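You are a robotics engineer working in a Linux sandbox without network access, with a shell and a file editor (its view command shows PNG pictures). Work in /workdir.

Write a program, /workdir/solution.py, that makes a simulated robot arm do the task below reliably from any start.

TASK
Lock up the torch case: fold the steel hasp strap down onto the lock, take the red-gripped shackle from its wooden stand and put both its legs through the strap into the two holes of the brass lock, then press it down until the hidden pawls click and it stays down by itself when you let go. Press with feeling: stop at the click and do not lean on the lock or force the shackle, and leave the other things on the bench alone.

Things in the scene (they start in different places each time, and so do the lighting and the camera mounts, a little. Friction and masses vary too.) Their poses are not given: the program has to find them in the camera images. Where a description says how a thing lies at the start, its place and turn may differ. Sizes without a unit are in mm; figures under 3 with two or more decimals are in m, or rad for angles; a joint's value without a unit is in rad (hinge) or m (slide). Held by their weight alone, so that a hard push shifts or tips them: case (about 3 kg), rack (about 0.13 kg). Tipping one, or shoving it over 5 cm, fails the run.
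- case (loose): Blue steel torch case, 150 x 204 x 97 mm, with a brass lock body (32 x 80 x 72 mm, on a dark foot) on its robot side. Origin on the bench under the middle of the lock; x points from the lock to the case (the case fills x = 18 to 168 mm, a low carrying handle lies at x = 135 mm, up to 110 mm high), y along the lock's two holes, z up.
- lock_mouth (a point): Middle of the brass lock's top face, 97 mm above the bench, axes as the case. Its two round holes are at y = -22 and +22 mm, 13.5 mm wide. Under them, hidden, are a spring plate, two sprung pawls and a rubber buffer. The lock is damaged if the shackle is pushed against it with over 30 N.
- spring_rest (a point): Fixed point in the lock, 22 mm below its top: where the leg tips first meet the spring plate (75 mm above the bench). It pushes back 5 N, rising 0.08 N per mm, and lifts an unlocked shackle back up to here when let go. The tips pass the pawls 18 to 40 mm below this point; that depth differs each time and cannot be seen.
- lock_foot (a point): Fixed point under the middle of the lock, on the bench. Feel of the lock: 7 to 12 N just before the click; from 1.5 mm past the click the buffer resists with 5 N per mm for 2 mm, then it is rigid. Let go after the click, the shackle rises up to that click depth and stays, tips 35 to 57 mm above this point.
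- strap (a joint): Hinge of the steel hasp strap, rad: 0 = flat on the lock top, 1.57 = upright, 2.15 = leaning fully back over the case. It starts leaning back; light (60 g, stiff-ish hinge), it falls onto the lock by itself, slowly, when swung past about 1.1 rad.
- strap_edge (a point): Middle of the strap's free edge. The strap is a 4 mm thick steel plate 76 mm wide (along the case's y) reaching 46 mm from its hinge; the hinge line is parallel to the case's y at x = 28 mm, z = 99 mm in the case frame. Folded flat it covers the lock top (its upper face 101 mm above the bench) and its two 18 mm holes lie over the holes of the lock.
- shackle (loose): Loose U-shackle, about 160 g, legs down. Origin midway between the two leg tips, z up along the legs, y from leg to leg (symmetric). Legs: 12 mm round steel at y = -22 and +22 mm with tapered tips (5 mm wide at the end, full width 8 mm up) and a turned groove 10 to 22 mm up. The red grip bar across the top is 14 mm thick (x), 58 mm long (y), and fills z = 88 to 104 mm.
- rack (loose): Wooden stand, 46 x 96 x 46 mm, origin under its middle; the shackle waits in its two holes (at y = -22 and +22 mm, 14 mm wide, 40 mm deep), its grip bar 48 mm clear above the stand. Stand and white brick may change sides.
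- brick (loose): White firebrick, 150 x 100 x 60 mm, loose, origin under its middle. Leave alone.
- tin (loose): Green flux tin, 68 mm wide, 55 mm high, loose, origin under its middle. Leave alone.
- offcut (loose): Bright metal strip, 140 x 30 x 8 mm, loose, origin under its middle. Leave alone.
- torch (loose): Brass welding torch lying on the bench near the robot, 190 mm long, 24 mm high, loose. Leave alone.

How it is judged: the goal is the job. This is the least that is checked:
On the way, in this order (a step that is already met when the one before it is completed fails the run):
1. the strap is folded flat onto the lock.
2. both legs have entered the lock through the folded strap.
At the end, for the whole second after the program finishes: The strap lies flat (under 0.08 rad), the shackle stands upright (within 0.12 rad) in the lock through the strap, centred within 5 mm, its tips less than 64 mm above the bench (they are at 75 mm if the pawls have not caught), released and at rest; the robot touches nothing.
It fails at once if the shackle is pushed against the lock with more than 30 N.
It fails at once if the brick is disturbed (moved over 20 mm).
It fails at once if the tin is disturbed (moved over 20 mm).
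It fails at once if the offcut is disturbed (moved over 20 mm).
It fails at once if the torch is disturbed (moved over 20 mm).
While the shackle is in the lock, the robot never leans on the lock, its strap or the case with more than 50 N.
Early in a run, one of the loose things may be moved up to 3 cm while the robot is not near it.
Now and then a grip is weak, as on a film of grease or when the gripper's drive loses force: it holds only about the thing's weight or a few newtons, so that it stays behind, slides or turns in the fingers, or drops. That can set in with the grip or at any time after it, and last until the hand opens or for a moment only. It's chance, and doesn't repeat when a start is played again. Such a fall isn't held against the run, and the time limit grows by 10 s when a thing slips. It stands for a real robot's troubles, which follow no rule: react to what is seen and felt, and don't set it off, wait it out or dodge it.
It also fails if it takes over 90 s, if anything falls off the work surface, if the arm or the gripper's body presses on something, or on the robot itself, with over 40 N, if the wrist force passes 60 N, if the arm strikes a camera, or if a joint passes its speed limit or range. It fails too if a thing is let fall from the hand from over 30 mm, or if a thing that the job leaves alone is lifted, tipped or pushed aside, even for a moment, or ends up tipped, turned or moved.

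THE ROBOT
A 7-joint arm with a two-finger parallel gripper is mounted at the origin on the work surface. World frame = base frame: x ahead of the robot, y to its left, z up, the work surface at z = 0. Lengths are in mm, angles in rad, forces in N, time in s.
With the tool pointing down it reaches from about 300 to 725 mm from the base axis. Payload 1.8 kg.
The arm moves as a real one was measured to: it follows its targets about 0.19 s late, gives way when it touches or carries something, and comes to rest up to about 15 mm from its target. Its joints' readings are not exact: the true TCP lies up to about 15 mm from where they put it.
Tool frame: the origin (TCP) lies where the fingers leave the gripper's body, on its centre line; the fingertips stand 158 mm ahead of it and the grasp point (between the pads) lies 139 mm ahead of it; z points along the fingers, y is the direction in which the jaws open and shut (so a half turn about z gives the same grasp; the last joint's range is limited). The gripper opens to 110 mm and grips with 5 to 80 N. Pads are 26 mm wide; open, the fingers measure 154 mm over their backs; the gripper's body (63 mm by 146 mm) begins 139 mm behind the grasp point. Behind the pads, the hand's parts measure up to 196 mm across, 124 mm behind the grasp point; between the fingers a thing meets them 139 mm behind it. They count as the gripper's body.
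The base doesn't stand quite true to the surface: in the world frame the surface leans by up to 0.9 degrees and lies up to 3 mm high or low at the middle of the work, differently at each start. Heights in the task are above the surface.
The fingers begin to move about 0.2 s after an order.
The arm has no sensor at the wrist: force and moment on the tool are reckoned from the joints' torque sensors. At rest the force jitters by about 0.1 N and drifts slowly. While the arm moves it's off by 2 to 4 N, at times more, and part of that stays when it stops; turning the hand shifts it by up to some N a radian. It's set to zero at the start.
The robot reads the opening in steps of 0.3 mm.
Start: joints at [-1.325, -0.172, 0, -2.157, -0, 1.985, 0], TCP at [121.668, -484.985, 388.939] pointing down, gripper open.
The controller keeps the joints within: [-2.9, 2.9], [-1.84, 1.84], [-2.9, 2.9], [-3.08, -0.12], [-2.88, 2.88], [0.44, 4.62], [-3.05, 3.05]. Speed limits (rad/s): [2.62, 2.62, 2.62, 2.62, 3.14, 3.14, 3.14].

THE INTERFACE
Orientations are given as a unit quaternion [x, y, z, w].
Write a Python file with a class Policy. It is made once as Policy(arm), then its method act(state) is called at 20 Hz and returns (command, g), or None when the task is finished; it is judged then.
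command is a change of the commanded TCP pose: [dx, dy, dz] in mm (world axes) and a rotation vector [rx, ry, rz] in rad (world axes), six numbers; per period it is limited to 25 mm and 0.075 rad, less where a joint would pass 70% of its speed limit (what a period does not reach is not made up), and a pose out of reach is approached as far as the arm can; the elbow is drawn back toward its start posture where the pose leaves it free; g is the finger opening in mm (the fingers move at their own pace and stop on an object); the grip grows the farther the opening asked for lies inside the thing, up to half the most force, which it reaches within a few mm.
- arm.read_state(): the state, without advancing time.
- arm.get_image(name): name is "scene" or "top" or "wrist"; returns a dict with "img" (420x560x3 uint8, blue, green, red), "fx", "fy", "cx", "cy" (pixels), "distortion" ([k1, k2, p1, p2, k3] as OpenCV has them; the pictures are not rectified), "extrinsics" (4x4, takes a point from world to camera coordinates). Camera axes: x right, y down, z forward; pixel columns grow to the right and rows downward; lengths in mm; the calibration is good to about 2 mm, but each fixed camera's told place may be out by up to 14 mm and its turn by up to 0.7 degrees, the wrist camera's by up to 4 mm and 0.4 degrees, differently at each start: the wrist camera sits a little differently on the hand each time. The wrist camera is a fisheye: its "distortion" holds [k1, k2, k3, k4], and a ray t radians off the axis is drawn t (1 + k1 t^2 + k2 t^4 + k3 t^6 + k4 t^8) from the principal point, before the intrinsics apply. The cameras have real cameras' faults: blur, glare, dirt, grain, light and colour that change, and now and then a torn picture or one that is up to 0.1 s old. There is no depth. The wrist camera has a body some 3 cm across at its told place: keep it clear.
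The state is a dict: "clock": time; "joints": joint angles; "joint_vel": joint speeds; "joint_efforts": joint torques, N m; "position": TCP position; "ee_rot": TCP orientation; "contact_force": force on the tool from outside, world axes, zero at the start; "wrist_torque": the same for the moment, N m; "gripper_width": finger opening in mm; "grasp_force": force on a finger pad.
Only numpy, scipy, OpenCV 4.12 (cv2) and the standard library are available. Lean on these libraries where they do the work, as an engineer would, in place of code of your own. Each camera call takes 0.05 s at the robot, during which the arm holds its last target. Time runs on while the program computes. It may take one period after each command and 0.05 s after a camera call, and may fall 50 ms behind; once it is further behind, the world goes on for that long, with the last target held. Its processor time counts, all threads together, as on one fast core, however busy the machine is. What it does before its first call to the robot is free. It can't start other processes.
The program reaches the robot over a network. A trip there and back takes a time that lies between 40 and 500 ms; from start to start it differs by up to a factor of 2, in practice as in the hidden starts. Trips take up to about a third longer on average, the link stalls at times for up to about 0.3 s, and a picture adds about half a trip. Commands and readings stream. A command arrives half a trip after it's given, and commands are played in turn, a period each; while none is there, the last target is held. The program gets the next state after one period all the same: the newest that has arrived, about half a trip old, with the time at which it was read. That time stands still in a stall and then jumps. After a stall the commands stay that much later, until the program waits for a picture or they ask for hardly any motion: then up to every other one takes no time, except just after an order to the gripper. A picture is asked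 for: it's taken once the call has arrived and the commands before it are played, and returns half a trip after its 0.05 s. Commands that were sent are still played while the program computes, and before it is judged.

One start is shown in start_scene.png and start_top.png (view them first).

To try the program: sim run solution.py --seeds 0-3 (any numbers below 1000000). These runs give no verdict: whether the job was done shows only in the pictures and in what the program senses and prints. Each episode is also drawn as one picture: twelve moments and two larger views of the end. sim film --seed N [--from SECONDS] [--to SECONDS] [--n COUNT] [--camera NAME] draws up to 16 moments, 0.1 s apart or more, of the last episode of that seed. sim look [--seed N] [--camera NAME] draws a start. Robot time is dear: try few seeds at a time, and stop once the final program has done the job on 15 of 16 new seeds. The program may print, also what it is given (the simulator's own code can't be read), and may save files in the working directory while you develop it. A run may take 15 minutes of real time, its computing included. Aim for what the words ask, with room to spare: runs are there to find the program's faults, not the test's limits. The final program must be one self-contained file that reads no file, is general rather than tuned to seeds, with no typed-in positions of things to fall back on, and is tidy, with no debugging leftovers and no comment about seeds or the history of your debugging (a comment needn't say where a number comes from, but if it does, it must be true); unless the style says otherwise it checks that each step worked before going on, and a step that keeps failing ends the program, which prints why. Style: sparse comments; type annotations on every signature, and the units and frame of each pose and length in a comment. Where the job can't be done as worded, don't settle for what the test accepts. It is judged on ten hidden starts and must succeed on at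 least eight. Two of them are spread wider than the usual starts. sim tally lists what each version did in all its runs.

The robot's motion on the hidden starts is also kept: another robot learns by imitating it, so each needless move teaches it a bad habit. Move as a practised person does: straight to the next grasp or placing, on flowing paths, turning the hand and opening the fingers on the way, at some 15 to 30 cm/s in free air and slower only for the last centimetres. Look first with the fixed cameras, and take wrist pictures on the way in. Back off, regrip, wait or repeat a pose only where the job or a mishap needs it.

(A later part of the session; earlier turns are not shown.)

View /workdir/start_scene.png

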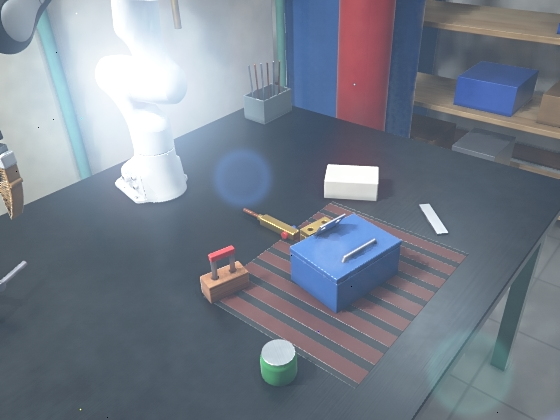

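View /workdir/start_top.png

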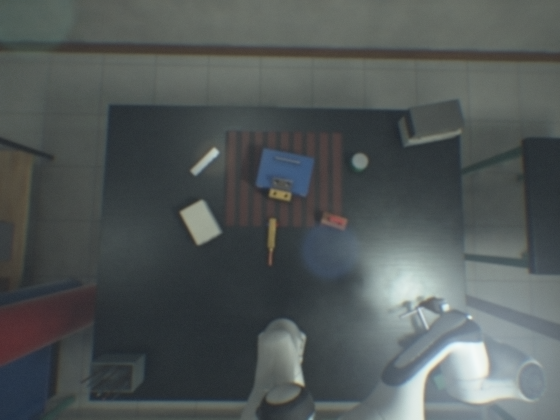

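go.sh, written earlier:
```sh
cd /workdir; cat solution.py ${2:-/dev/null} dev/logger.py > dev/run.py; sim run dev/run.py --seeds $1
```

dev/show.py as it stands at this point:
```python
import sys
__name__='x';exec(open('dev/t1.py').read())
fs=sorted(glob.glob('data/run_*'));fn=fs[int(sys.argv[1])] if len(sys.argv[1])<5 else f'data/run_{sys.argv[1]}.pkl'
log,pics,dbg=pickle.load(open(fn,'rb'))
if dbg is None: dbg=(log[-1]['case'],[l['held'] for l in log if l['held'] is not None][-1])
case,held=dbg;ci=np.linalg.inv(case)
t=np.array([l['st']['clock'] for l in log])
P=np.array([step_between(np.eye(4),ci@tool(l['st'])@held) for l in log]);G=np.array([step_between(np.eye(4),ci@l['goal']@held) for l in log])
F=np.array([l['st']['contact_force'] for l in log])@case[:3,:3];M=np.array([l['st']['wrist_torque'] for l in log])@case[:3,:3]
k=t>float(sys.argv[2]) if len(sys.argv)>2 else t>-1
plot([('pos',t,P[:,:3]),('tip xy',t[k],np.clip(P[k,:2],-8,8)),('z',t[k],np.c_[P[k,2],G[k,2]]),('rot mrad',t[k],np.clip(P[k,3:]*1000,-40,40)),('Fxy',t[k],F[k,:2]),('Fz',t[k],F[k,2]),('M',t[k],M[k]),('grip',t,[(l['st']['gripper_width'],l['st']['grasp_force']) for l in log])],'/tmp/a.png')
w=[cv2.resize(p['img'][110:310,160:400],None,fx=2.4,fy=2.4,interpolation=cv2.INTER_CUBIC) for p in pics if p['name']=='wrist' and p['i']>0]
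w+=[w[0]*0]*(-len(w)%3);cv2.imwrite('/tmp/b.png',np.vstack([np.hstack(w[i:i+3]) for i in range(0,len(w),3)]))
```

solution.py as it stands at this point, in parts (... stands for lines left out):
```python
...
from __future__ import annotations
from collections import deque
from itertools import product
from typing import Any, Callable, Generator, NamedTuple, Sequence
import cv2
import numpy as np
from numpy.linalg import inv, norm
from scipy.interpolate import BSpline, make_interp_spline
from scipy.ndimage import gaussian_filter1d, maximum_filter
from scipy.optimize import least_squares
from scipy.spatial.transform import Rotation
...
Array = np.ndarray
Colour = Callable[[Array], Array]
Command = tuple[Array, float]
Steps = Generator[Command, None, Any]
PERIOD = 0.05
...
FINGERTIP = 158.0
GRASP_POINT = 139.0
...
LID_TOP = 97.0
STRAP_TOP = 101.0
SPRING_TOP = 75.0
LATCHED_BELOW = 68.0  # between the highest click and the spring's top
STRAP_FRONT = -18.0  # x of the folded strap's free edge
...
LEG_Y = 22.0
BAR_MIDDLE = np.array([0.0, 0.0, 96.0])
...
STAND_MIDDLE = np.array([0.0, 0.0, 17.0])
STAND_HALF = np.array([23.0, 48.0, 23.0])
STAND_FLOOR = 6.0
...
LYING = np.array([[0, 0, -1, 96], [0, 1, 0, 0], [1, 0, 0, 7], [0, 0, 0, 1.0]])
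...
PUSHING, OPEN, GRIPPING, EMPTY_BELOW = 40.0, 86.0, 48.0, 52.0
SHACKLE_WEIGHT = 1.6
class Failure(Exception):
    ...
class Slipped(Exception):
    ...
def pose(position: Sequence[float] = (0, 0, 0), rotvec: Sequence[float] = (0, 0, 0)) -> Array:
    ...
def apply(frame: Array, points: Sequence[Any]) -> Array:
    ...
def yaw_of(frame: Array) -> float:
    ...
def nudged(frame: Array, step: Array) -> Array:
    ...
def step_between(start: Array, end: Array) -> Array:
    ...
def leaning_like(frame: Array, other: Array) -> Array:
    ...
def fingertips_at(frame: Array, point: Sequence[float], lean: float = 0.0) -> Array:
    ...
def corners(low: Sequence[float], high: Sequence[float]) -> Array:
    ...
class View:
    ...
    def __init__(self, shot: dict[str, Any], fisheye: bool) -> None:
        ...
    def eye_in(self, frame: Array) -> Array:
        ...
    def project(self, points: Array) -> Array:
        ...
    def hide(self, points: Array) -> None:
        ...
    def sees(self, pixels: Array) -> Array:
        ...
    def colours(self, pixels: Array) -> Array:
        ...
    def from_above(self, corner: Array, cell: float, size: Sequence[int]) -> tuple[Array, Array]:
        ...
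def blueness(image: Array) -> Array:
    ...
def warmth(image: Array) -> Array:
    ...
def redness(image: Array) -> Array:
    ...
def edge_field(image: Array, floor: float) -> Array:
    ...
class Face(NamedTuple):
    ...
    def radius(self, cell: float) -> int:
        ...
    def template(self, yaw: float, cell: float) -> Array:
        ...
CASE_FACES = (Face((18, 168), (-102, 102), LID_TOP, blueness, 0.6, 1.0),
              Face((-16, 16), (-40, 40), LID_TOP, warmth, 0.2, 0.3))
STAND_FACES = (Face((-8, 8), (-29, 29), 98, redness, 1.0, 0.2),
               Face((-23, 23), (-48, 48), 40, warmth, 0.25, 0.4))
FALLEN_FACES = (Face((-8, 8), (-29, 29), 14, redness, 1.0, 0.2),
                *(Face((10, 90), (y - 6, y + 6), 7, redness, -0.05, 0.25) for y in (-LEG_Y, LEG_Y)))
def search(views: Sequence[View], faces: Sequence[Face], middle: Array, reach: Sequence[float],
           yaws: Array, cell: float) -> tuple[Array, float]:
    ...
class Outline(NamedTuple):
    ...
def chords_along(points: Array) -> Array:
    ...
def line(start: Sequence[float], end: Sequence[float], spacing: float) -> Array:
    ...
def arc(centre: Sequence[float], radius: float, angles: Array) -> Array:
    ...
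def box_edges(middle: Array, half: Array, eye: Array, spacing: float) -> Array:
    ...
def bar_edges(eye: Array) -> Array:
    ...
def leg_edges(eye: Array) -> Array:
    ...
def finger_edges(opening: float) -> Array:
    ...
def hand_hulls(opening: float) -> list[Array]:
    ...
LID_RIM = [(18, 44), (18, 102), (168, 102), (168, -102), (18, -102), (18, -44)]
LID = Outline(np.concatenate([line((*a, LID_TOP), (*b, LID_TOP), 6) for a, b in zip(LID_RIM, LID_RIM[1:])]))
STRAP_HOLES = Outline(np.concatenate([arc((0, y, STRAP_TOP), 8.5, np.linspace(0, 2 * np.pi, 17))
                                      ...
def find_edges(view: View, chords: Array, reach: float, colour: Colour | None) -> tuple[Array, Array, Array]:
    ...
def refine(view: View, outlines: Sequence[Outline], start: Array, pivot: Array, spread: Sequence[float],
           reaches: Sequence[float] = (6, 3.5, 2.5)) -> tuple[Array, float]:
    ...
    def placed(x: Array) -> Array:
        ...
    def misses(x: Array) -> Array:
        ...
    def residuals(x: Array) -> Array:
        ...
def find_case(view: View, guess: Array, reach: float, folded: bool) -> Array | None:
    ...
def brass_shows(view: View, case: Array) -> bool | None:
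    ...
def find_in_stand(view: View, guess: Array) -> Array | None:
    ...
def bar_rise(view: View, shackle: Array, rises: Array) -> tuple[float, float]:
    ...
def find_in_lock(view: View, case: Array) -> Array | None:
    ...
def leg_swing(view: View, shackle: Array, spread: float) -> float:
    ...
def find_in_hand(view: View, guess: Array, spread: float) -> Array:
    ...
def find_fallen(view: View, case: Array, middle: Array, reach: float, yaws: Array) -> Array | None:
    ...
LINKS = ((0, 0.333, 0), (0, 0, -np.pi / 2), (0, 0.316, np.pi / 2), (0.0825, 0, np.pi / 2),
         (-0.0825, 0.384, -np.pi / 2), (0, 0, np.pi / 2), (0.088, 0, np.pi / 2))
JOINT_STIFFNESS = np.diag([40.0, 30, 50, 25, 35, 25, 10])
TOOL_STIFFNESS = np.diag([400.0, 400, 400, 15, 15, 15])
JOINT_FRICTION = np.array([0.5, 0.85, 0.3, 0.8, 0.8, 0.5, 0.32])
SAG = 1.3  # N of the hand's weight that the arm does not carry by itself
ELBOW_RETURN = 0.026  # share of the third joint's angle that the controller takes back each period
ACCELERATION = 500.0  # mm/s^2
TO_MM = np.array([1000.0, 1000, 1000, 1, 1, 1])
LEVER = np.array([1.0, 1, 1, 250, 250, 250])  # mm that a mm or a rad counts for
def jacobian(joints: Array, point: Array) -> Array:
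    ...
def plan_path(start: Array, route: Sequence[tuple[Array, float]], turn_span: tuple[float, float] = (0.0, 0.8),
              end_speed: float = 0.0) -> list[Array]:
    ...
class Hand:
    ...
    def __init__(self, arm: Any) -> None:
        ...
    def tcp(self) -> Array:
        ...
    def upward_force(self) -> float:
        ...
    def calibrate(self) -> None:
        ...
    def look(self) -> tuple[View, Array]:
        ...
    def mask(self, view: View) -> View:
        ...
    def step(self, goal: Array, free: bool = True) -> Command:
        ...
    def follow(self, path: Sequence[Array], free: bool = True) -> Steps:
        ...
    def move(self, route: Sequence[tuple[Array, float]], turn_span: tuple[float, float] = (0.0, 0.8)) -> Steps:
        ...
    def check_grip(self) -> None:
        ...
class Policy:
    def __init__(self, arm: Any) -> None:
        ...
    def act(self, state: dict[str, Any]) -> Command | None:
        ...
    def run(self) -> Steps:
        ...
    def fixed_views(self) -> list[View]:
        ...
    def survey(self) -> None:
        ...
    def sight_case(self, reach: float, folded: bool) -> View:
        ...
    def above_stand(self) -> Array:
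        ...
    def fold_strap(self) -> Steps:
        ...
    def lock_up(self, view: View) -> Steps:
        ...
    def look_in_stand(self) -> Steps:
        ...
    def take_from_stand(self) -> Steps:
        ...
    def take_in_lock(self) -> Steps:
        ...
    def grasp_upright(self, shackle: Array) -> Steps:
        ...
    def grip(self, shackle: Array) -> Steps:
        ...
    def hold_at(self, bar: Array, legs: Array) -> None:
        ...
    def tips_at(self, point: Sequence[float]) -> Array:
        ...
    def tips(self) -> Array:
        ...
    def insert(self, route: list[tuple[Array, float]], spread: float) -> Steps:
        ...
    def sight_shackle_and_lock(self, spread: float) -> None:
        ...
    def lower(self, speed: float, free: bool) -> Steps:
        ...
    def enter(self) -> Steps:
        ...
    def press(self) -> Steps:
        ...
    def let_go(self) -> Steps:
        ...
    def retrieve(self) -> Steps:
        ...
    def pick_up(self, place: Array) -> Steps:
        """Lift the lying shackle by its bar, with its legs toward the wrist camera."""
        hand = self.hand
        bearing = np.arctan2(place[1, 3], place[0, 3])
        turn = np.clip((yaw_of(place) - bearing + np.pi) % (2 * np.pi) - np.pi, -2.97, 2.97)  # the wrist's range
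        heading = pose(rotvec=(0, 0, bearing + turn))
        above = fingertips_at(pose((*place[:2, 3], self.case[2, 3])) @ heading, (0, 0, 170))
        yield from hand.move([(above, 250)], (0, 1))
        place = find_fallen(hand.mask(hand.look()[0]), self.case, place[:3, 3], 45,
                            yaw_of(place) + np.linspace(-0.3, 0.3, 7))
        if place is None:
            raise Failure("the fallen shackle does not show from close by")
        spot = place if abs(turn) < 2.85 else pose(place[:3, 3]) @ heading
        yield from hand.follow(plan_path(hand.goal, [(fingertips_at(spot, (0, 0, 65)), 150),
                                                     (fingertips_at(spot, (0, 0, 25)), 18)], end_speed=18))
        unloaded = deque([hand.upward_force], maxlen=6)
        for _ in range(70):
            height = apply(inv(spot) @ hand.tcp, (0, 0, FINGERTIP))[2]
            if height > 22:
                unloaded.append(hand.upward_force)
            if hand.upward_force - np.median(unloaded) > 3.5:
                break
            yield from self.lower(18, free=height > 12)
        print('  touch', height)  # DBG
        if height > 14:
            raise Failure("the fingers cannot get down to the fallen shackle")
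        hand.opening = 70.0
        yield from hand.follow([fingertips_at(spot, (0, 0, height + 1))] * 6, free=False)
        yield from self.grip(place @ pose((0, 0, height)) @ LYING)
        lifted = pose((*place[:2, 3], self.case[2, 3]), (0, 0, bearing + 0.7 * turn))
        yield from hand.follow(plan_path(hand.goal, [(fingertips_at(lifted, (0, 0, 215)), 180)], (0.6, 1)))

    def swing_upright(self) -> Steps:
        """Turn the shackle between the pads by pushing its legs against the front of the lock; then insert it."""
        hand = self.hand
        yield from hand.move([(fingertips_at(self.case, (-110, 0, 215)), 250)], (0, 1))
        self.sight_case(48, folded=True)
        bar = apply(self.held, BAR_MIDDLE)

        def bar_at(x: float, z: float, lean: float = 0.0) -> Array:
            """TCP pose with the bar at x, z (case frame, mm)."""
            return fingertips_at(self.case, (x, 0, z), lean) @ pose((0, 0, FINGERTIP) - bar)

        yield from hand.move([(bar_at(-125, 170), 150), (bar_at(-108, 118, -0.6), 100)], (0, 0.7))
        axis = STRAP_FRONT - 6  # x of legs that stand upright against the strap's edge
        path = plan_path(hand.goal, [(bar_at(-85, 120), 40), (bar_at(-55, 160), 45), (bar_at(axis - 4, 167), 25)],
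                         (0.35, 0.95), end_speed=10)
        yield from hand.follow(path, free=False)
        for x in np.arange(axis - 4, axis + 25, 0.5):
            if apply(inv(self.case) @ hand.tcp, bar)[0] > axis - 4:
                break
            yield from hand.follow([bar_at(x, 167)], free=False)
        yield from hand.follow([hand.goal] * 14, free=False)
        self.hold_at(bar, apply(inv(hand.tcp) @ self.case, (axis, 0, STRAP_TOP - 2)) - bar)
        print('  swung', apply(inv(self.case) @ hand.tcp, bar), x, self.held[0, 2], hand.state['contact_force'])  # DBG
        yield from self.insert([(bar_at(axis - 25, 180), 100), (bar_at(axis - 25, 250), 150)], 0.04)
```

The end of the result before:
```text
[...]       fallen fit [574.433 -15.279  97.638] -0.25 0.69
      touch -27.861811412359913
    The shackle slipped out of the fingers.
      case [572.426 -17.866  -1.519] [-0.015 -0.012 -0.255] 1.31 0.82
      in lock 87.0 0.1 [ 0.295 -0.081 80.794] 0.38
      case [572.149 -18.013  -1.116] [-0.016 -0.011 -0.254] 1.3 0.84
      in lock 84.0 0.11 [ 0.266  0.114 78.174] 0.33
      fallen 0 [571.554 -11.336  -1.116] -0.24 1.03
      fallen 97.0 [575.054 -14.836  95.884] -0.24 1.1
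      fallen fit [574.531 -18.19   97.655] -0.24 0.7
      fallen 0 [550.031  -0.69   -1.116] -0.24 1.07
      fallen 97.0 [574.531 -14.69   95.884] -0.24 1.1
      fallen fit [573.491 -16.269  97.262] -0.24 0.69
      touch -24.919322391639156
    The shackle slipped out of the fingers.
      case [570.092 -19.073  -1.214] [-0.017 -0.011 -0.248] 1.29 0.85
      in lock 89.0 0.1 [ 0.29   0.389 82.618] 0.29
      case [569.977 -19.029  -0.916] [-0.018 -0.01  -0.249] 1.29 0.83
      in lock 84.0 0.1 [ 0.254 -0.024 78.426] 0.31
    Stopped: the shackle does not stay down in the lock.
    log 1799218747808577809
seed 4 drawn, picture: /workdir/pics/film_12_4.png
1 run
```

```bash
cd /workdir; sim film --seed 4 --from 27.5 --to 34.5 --n 12; python3 -c "
__name__='x';exec(open('dev/t1.py').read())
log,pics,_=pickle.load(open(sorted(glob.glob('data/run_*'))[-1],'rb'))
for l in log[::3]:
  if 27<l['st']['clock']<34.5:
    T=inv(l['case'])@tool(l['st'])@l['held'];print(round(l['st']['clock'],2),apply(T,BAR_MIDDLE),T[:3,3],l['st']['contact_force'])
"
```

```text
picture: /workdir/pics/part_1_4.png
27.1 [-129.357    1.032  129.347] [-49.456   0.729  76.133] [ 3.522  0.601 -0.74 ]
27.25 [-118.393    1.585  120.731] [-38.547   1.307  67.434] [ 4.397 -0.061 -0.773]
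27.39 [-111.817    2.036  115.529] [-31.982   1.744  62.215] [4.574 0.239 0.12 ]
27.55 [-109.186    2.382  114.01 ] [-29.306   2.065  60.766] [ 4.47   0.075 -0.323]
27.7 [-109.185    2.37   114.45 ] [-29.268   2.056  61.26 ] [ 4.457  0.095 -0.502]
27.85 [-111.548    1.897  116.803] [-31.59    1.602  63.676] [ 5.792 -0.614 -1.583]
28.0 [-116.191    1.389  120.27 ] [-36.23    1.184  67.146] [ 5.443 -0.981 -1.726]
28.15 [-121.67     0.94   123.854] [-41.734   0.862  70.692] [ 5.101 -0.832 -3.417]
28.3 [-127.289    0.541  127.217] [-47.401   0.572  73.983] [ 5.574 -1.646 -3.649]
28.45 [-132.738    0.407  130.504] [-52.896   0.524  77.201] [ 5.894 -2.156 -2.668]
28.6 [-137.866    0.409  133.851] [-58.034   0.618  80.532] [ 5.493 -2.673 -2.477]
28.75 [-142.552    0.473  137.364] [-62.674   0.73   84.115] [ 5.763 -1.788 -2.833]
28.9 [-147.155    0.256  141.517] [-67.108   0.502  88.523] [ 4.853 -1.986 -3.288]
29.05 [-148.932    1.204  144.936] [-68.03    1.497  93.256] [ 4.932 -0.655 -3.142]
29.2 [-148.632    2.634  147.051] [-66.543   2.984  97.278] [ 4.37  -0.255 -3.711]
29.32 [-147.574    2.947  148.061] [-64.496   3.303  99.958] [ 4.293 -0.495 -4.222]
29.49 [-145.2      2.552  148.853] [-60.845   2.882 103.025] [ 3.011  0.205 -4.154]
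29.65 [-142.145    2.26   149.531] [-56.621   2.567 105.924] [ 2.185 -0.225 -4.184]
29.8 [-138.649    2.183  150.227] [-52.056   2.482 108.782] [ 2.301 -0.139 -4.446]
29.95 [-134.653    2.148  150.854] [-47.039   2.441 111.614] [ 2.267 -0.878 -3.783]
30.09 [-130.49     2.087  151.308] [-41.961   2.374 114.179] [ 2.809 -0.139 -3.145]
30.24 [-125.775    2.     151.643] [-36.331   2.278 116.776] [ 3.387  0.327 -3.137]
30.4 [-120.608    1.932  151.938] [-30.261   2.2   119.482] [ 3.254  0.752 -4.1  ]
30.54 [-115.889    1.889  152.245] [-24.788   2.151 121.97 ] [ 2.632  1.529 -3.842]
30.7 [-110.544    1.843  152.673] [-18.662   2.1   124.859] [ 3.267  1.998 -3.651]
30.84 [-105.698    1.799  153.116] [-13.174   2.05  127.519] [ 2.819  1.879 -3.253]
31.0 [-100.216    1.736  153.677] [ -7.039   1.98  130.568] [ 1.903  0.585 -3.578]
31.15 [-94.964   1.68  154.259] [ -1.234   1.918 133.507] [ 2.673  0.232 -3.895]
31.27 [-90.539   1.632 154.802] [  3.603   1.865 136.011] [ 2.832  0.086 -3.72 ]
31.43 [-85.177   1.566 155.51 ] [  9.403   1.793 139.061] [ 2.708 -0.211 -2.923]
31.6 [-78.853   1.49  156.434] [ 16.158   1.71  142.692] [ 2.113 -0.912 -2.403]
31.75 [-73.36    1.418 157.322] [ 21.954   1.634 145.871] [ 2.367 -1.04  -2.786]
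31.9 [-67.785   1.35  158.3  ] [ 27.773   1.56  149.101] [ 2.41  -1.354 -2.585]
32.05 [-62.1     1.282 159.395] [ 33.645   1.487 152.402] [ 1.796 -1.168 -1.416]
32.19 [-56.571   1.202 160.55 ] [ 39.3     1.402 155.582] [ 1.026 -1.483 -2.512]
32.33 [-50.776   1.12  161.894] [ 45.176   1.32  158.86 ] [ 0.957  0.069 -3.577]
32.48 [-45.349   0.931 163.129] [ 50.638   1.148 161.593] [ 1.361  0.208 -3.843]
32.64 [-41.793   0.543 165.046] [ 54.202   0.637 164.104] [ 1.333  0.543 -3.535]
32.8 [-36.521   0.803 167.278] [ 59.478   0.695 166.905] [ 1.481  0.28  -2.58 ]
32.95 [-32.806   1.133 167.842] [ 63.194   0.906 167.71 ] [ 1.32  -0.482 -2.168]
33.09 [-30.981   1.37  167.43 ] [ 65.019   1.112 167.311] [ 0.967 -0.433 -2.131]
33.25 [-29.295   1.54  167.124] [ 66.704   1.257 167.033] [ 1.378 -0.378 -2.027]
33.4 [-27.715   1.596 167.146] [ 68.284   1.271 167.1  ] [ 1.402  0.02  -2.424]
33.55 [-26.208   1.583 167.241] [ 69.791   1.231 167.214] [ 1.773  0.175 -2.192]
33.7 [-24.718   1.582 167.288] [ 71.281   1.224 167.269] [ 1.805 -0.502 -2.317]
33.85 [-23.559   1.594 167.209] [ 72.441   1.228 167.182] [ 2.023 -0.452 -2.06 ]
34.0 [-23.202   1.621 167.058] [ 72.798   1.253 167.   ] [ 1.989 -0.275 -1.916]
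34.15 [-23.183   1.658 167.048] [-24.339   2.     71.055] [ 2.018 -0.38  -1.96 ]
34.3 [-23.169   1.652 167.082] [-24.326   1.993  71.09 ] [ 1.919 -0.491 -1.94 ]
34.44 [-23.152   1.608 167.091] [-24.309   1.947  71.098] [ 2.127 -0.421 -2.   ]
```

```bash
cd /workdir; python3 - <<'E'
s=open('solution.py').read()
def rep(a,b,new):
    global s
    i=s.index(a);j=s.index(b,i) if b else len(s);s=s[:i]+new+s[j:]
rep("        def bar_at(","        for x in np.arange",'''        def bar_at(x: float, z: float, lean: float = 0.0) -> Array:
            """TCP pose with the bar at x, z (case frame, mm)."""
            return fingertips_at(self.case, (x, 0, z), lean) @ pose((0, 0, FINGERTIP) - bar)

        def move_bar(route: Sequence[tuple[Array, float]], turn_span: tuple[float, float]) -> Steps:
            path = plan_path(hand.goal @ pose(bar), [(tcp @ pose(bar), speed) for tcp, speed in route], turn_span)
            yield from hand.follow([frame @ pose(-bar) for frame in path], free=False)

        axis = STRAP_FRONT - 6  # x of legs that stand upright against the strap's edge
        yield from move_bar([(bar_at(-135, 150), 150), (bar_at(-110, 120, -0.6), 90)], (0, 0.8))
        yield from move_bar([(bar_at(-85, 120), 50), (bar_at(-55, 160), 55), (bar_at(axis - 2, 167), 35)], (0.35, 0.95))
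''')
s=s.replace("np.arange(axis - 4, axis + 25, 0.5)","np.arange(axis - 2, axis + 25, 0.5)")
s=s.replace("""            if hand.upward_force - np.median(unloaded) > 3.5:
                break
""","""            if hand.upward_force - np.median(unloaded) > 3.5:
                break
            if height < -7:  # The fingers have passed beside what the shackle lies on.
                height = 0.0
                break
""").replace("if height > 14:","if height > 16:").replace("        hand.opening = 70.0\n","").replace("        spot = place if","        hand.opening = 76.0\n        spot = place if")
s=s.replace("np.arctan2(place[1, 3], place[0, 3])","np.arctan2(place[1, 3], place[0, 3])")
open('solution.py','w').write(s)
E
bash dev/go.sh 4 dev/h1.py; python3 dev/show.py -1 26
```

View /tmp/b.png

View /tmp/a.png

```text
seed 4: ran (47.63 s, 0.88 s of it while the program computed)
  peaks (forces smoothed over 0.04 s; joint_speed as a share of its limit): {'wrist_N': 10.46, 'joint_speed': 0.43}
  printed:
      fingers [ -0.173   0.505 141.304] 1.0
      survey [538.   6.   0.] -0.3 1.31 [ 520. -370.    6.] -0.24 0.98
      case [572.336 -15.715  -0.211] [-0.001 -0.004 -0.254] 1.62 0.91
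      brass 1.17 1.0 [144.434 134.812 141.344] [116. 117. 117.] 0.0 0.0
      stand [ 530.464 -381.815    6.88 ] -0.221 1.08 0.56 0.54
      grasp [ -0.381  -0.15  143.029] 55.76 21.375554133119294
    The shackle slipped out of the fingers.
      fallen 0 [ 504.134 -288.544   -0.211] 1.21 0.95
      fallen 97.0 [ 521.634 -271.044   96.789] 1.21 0.74
      fallen fit [ 504.213 -291.609    1.305] 1.26 0.9
      fallen 0 [ 504.213 -288.109   -0.211] 1.26 1.2
      fallen 97.0 [ 514.713 -274.109   96.789] 1.26 0.77
      fallen fit [ 501.668 -291.468   -0.701] 1.26 0.73
      touch 8.0057420733892
      grasp [ -0.484  -0.822 151.57 ] 55.216 40.068993236589066
      case [573.455 -15.777   1.152] [-0.007 -0.009 -0.256] 1.24 0.88
      swung [-23.894   0.683 164.732] -4.0 -0.03497102387349324 [-3.039  0.745 -1.116]
      in hand -23.0 0.86 [  1.435   0.44  -20.288   0.     -0.      0.002] 0.95
      swing 0.024 29.0 0.028
      case [572.52  -16.761  -0.342] [-0.009 -0.011 -0.259] 1.18 0.91
      entered [-0.396 -0.379 87.7  ] 40.575
      pressed [-2.932  1.151 31.548] 9.8 True 44.325
      case [572.741 -16.911  -1.759] [-0.009 -0.012 -0.257] 1.24 0.85
      in lock 42.0 0.79 [-0.119  0.854 43.469] 0.87
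    The case is locked.
    log 1799218967049876369
seed 4 drawn, picture: /workdir/pics/film_13_4.png
1 run
```

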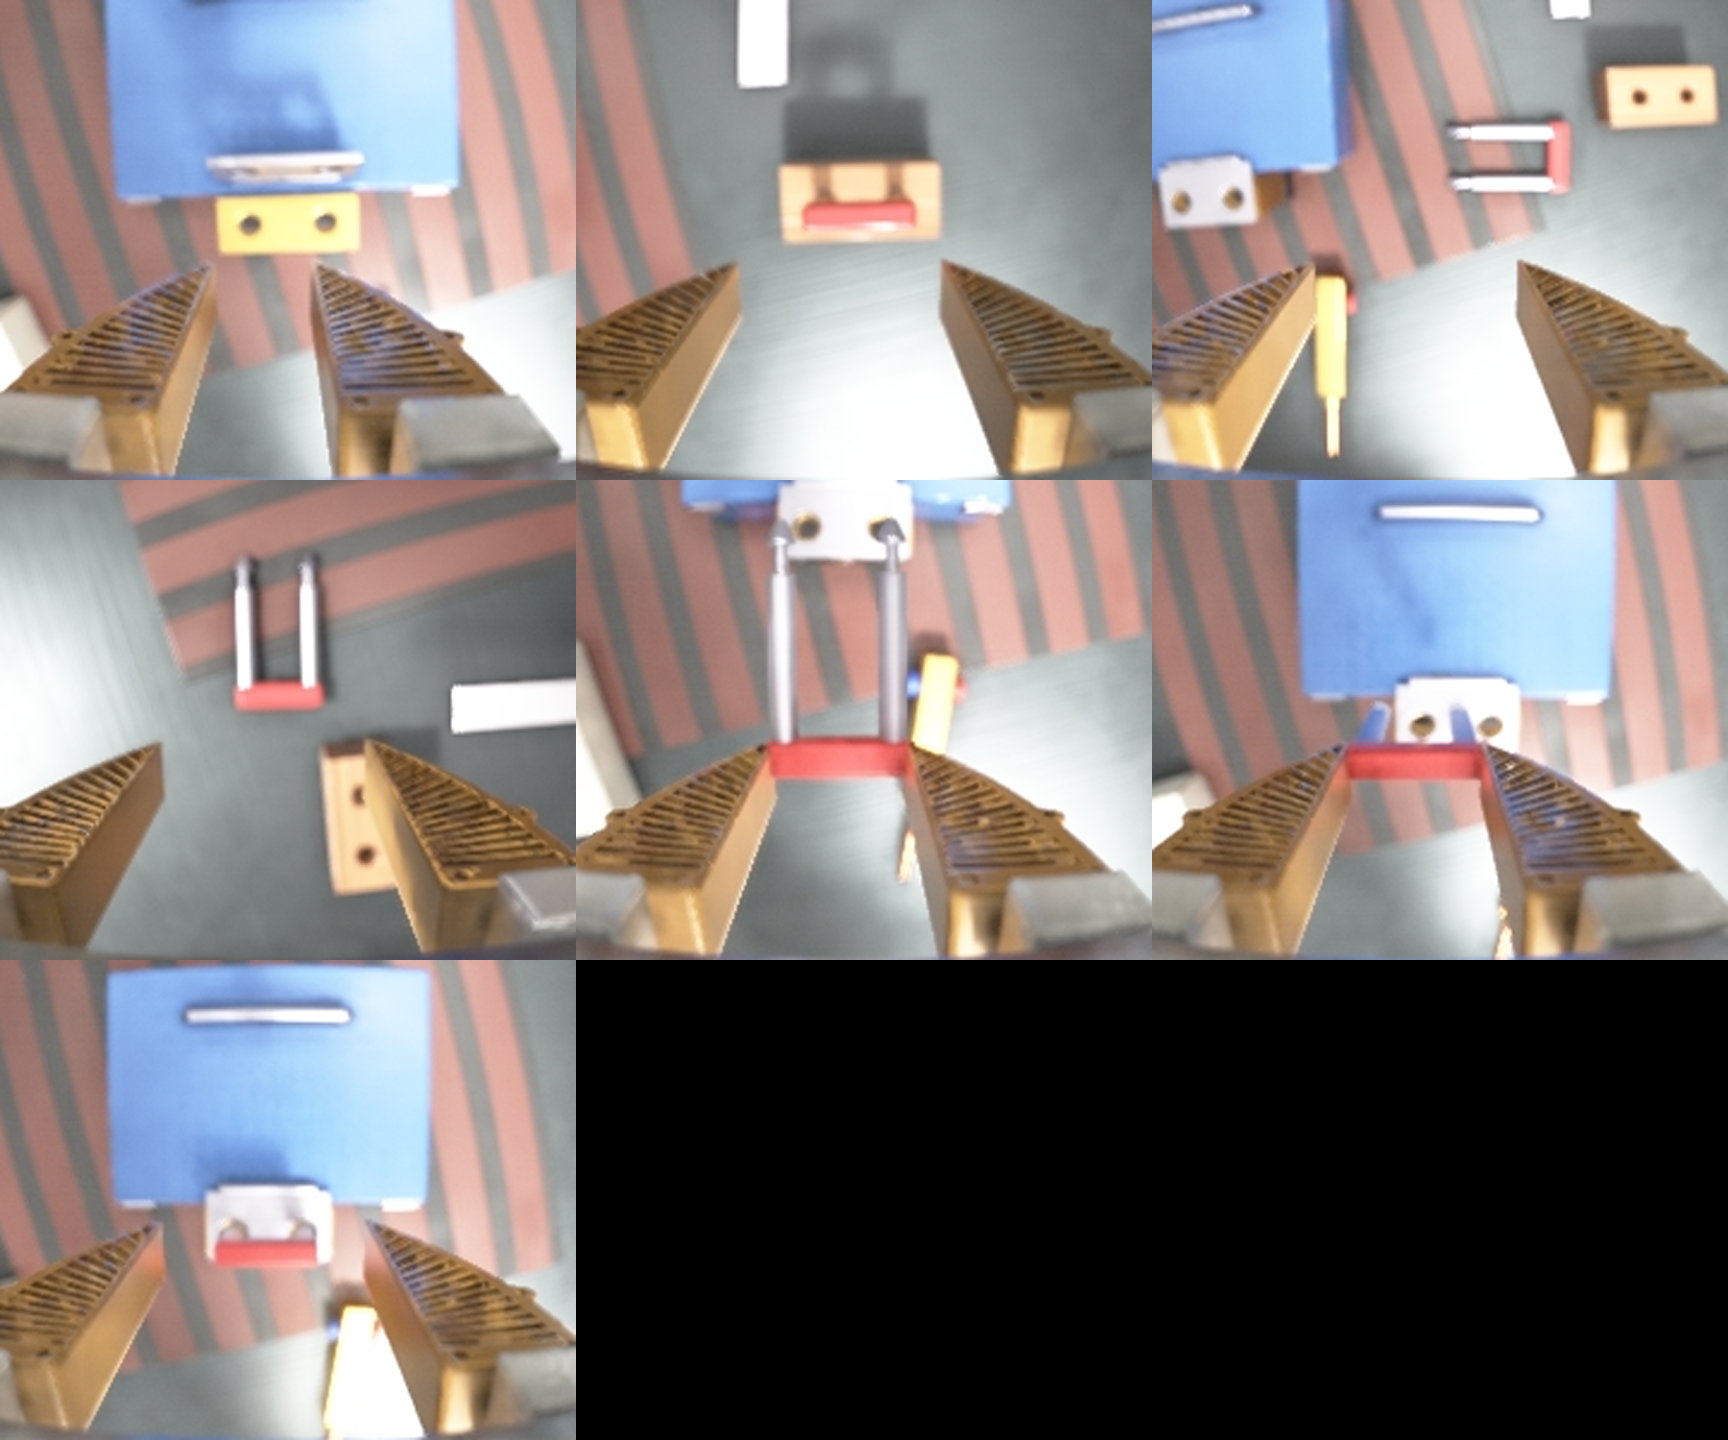

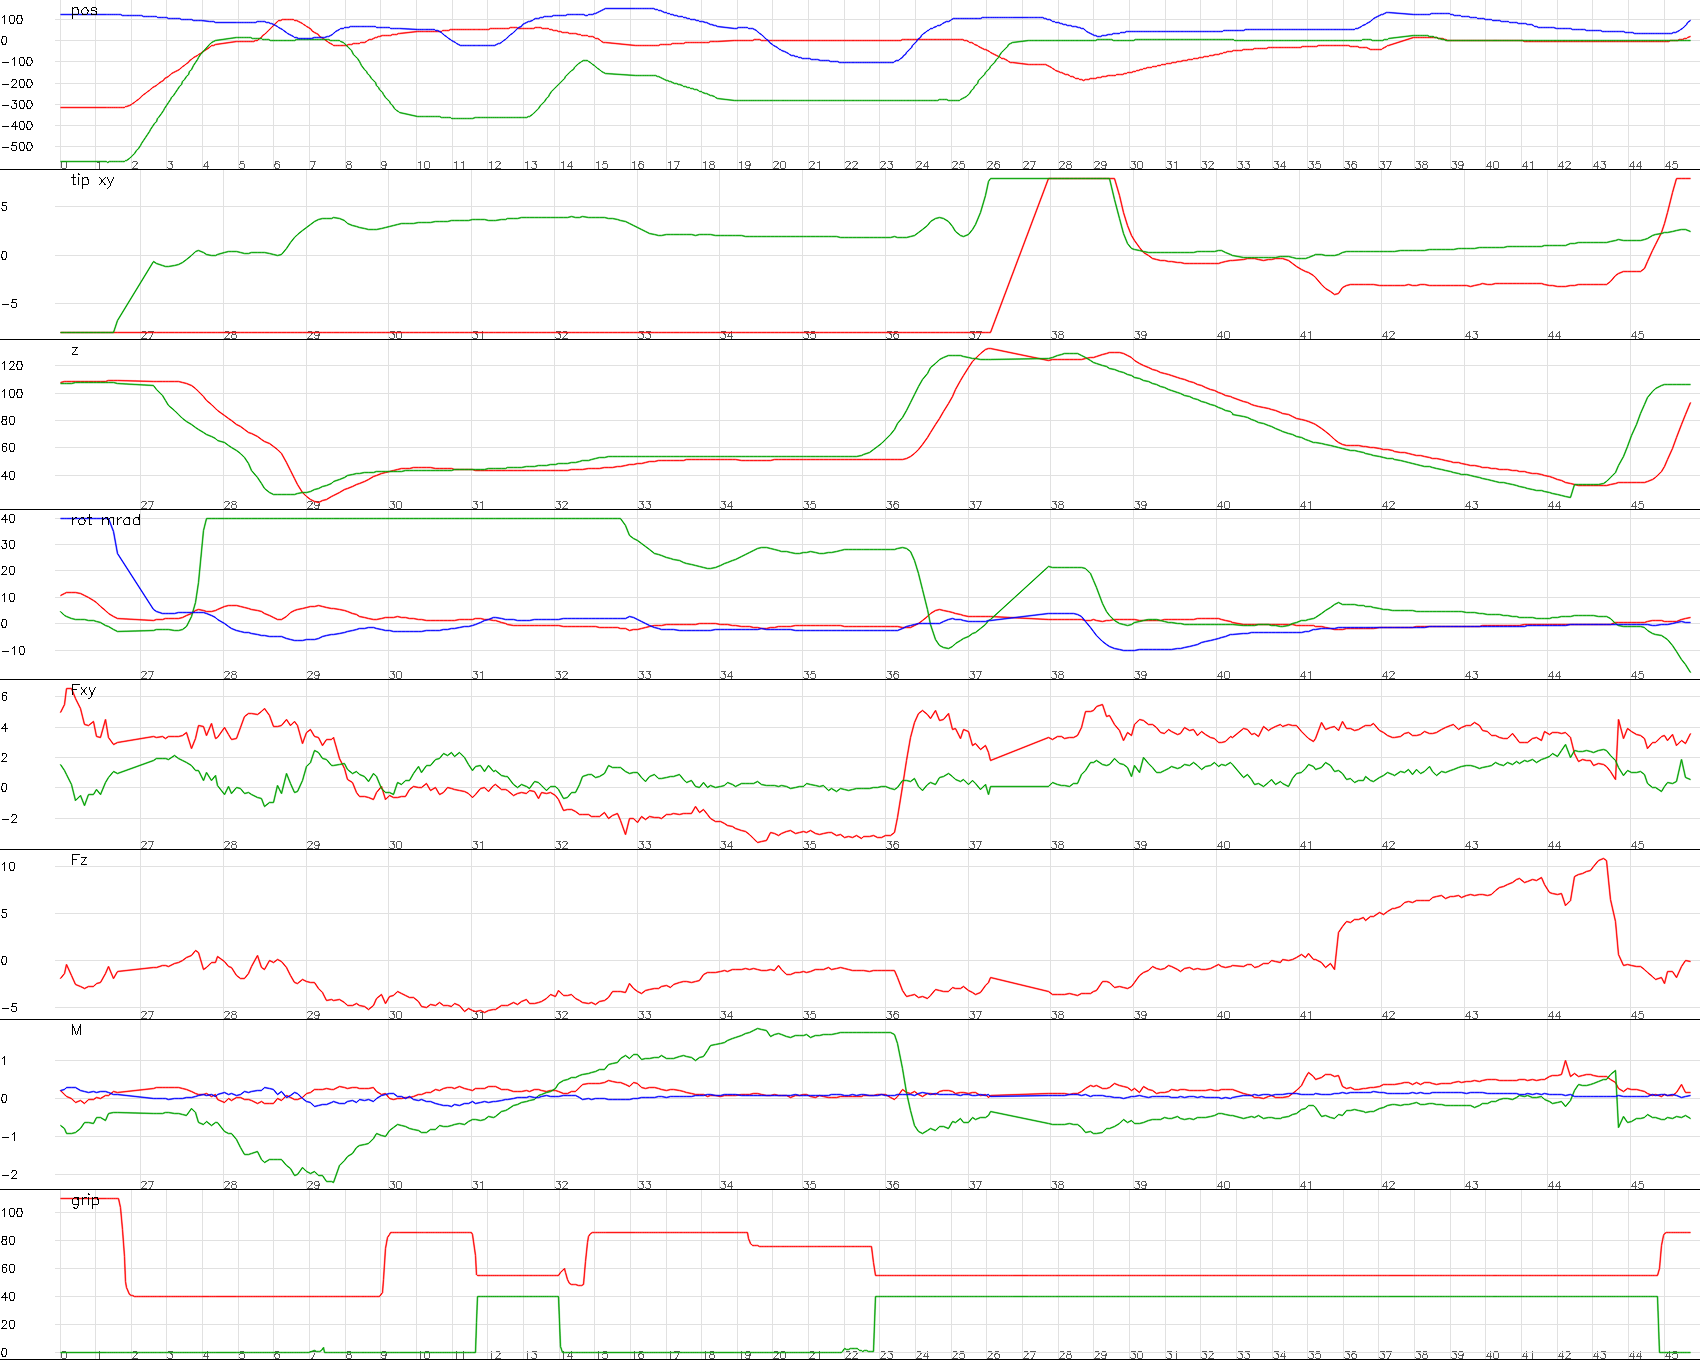

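```bash
cd /workdir; cat > dev/t6.py <<'E'
import sys;sys.argv=['x']
exec(open('dev/ev.py').read().split("SP=.02")[0])
for fn in sorted(glob.glob('data/run_*'))[1:]:
    log,pics,dbg=pickle.load(open(fn,'rb'));w=[p for p in pics if p['name']=='wrist']
    if len(w) not in (5,6,8) or fn[-10:-4]=='891409': continue
    a=A(log[0]['st']);h=Hand(a);a.p=w[0]
    with contextlib.redirect_stdout(io.StringIO()): h.calibrate()
    p=w[3] if len(w)<7 else w[-2];a.p=p;v,tcp=h.look()
    case,held=dbg if dbg else (log[p['i']+1]['case'],log[p['i']+1]['held'])
    z=np.array([(inv(case)@tool(l['st'])@held)[2,3] for l in log]);F=np.array([l['st']['contact_force'][2] for l in log])
    i0=next(i for i in range(p['i'],len(log)) if z[i]<83);i1=next(i for i in range(i0,len(log)) if F[i]>min(F[i0:i+1])+2.5)
    o=[]
    for sx,sz in ((1.5,2.5),(3,6),(6,15)):
        b=tcp@held
        for k in range(2):
            eye=v.eye_in(b);bar=bar_edges(eye);bar=bar[abs(bar[...,1]).max(1)<24]
            b,q=refine(v,[Outline(bar,redness),Outline(leg_edges(eye))],b,BAR_MIDDLE,(sx,.7,sz,.002,.001,.01),(4,3,2))
            o.append((inv(case)@tool(log[i1-1]['st'])@inv(tcp)@b)[2,3]-75)
    print(fn[-10:],round(z[i1-1]-75,1),np.round(o,1))
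E
python3 dev/t6.py
```

```text
965890.pkl -0.3 [0.3 1.4 2.4 4.3 4.3 5. ]
636206.pkl 0.7 [ 0.1 -0.6 -0.9 -1.9 -1.7 -2.1]
215601.pkl -0.9 [-0.5  0.1 -0.1  1.4  0.5  1.5]
233570.pkl -2.6 [-0.8  1.5  2.9  4.6  4.8  5.3]
922432.pkl -0.5 [ -1.2  -1.7  -1.6  -2.5 -13.7 -17.1]
876369.pkl -10.2 [-7.2 -4.7 -3.  -1.5 -1.4 -1.2]
```

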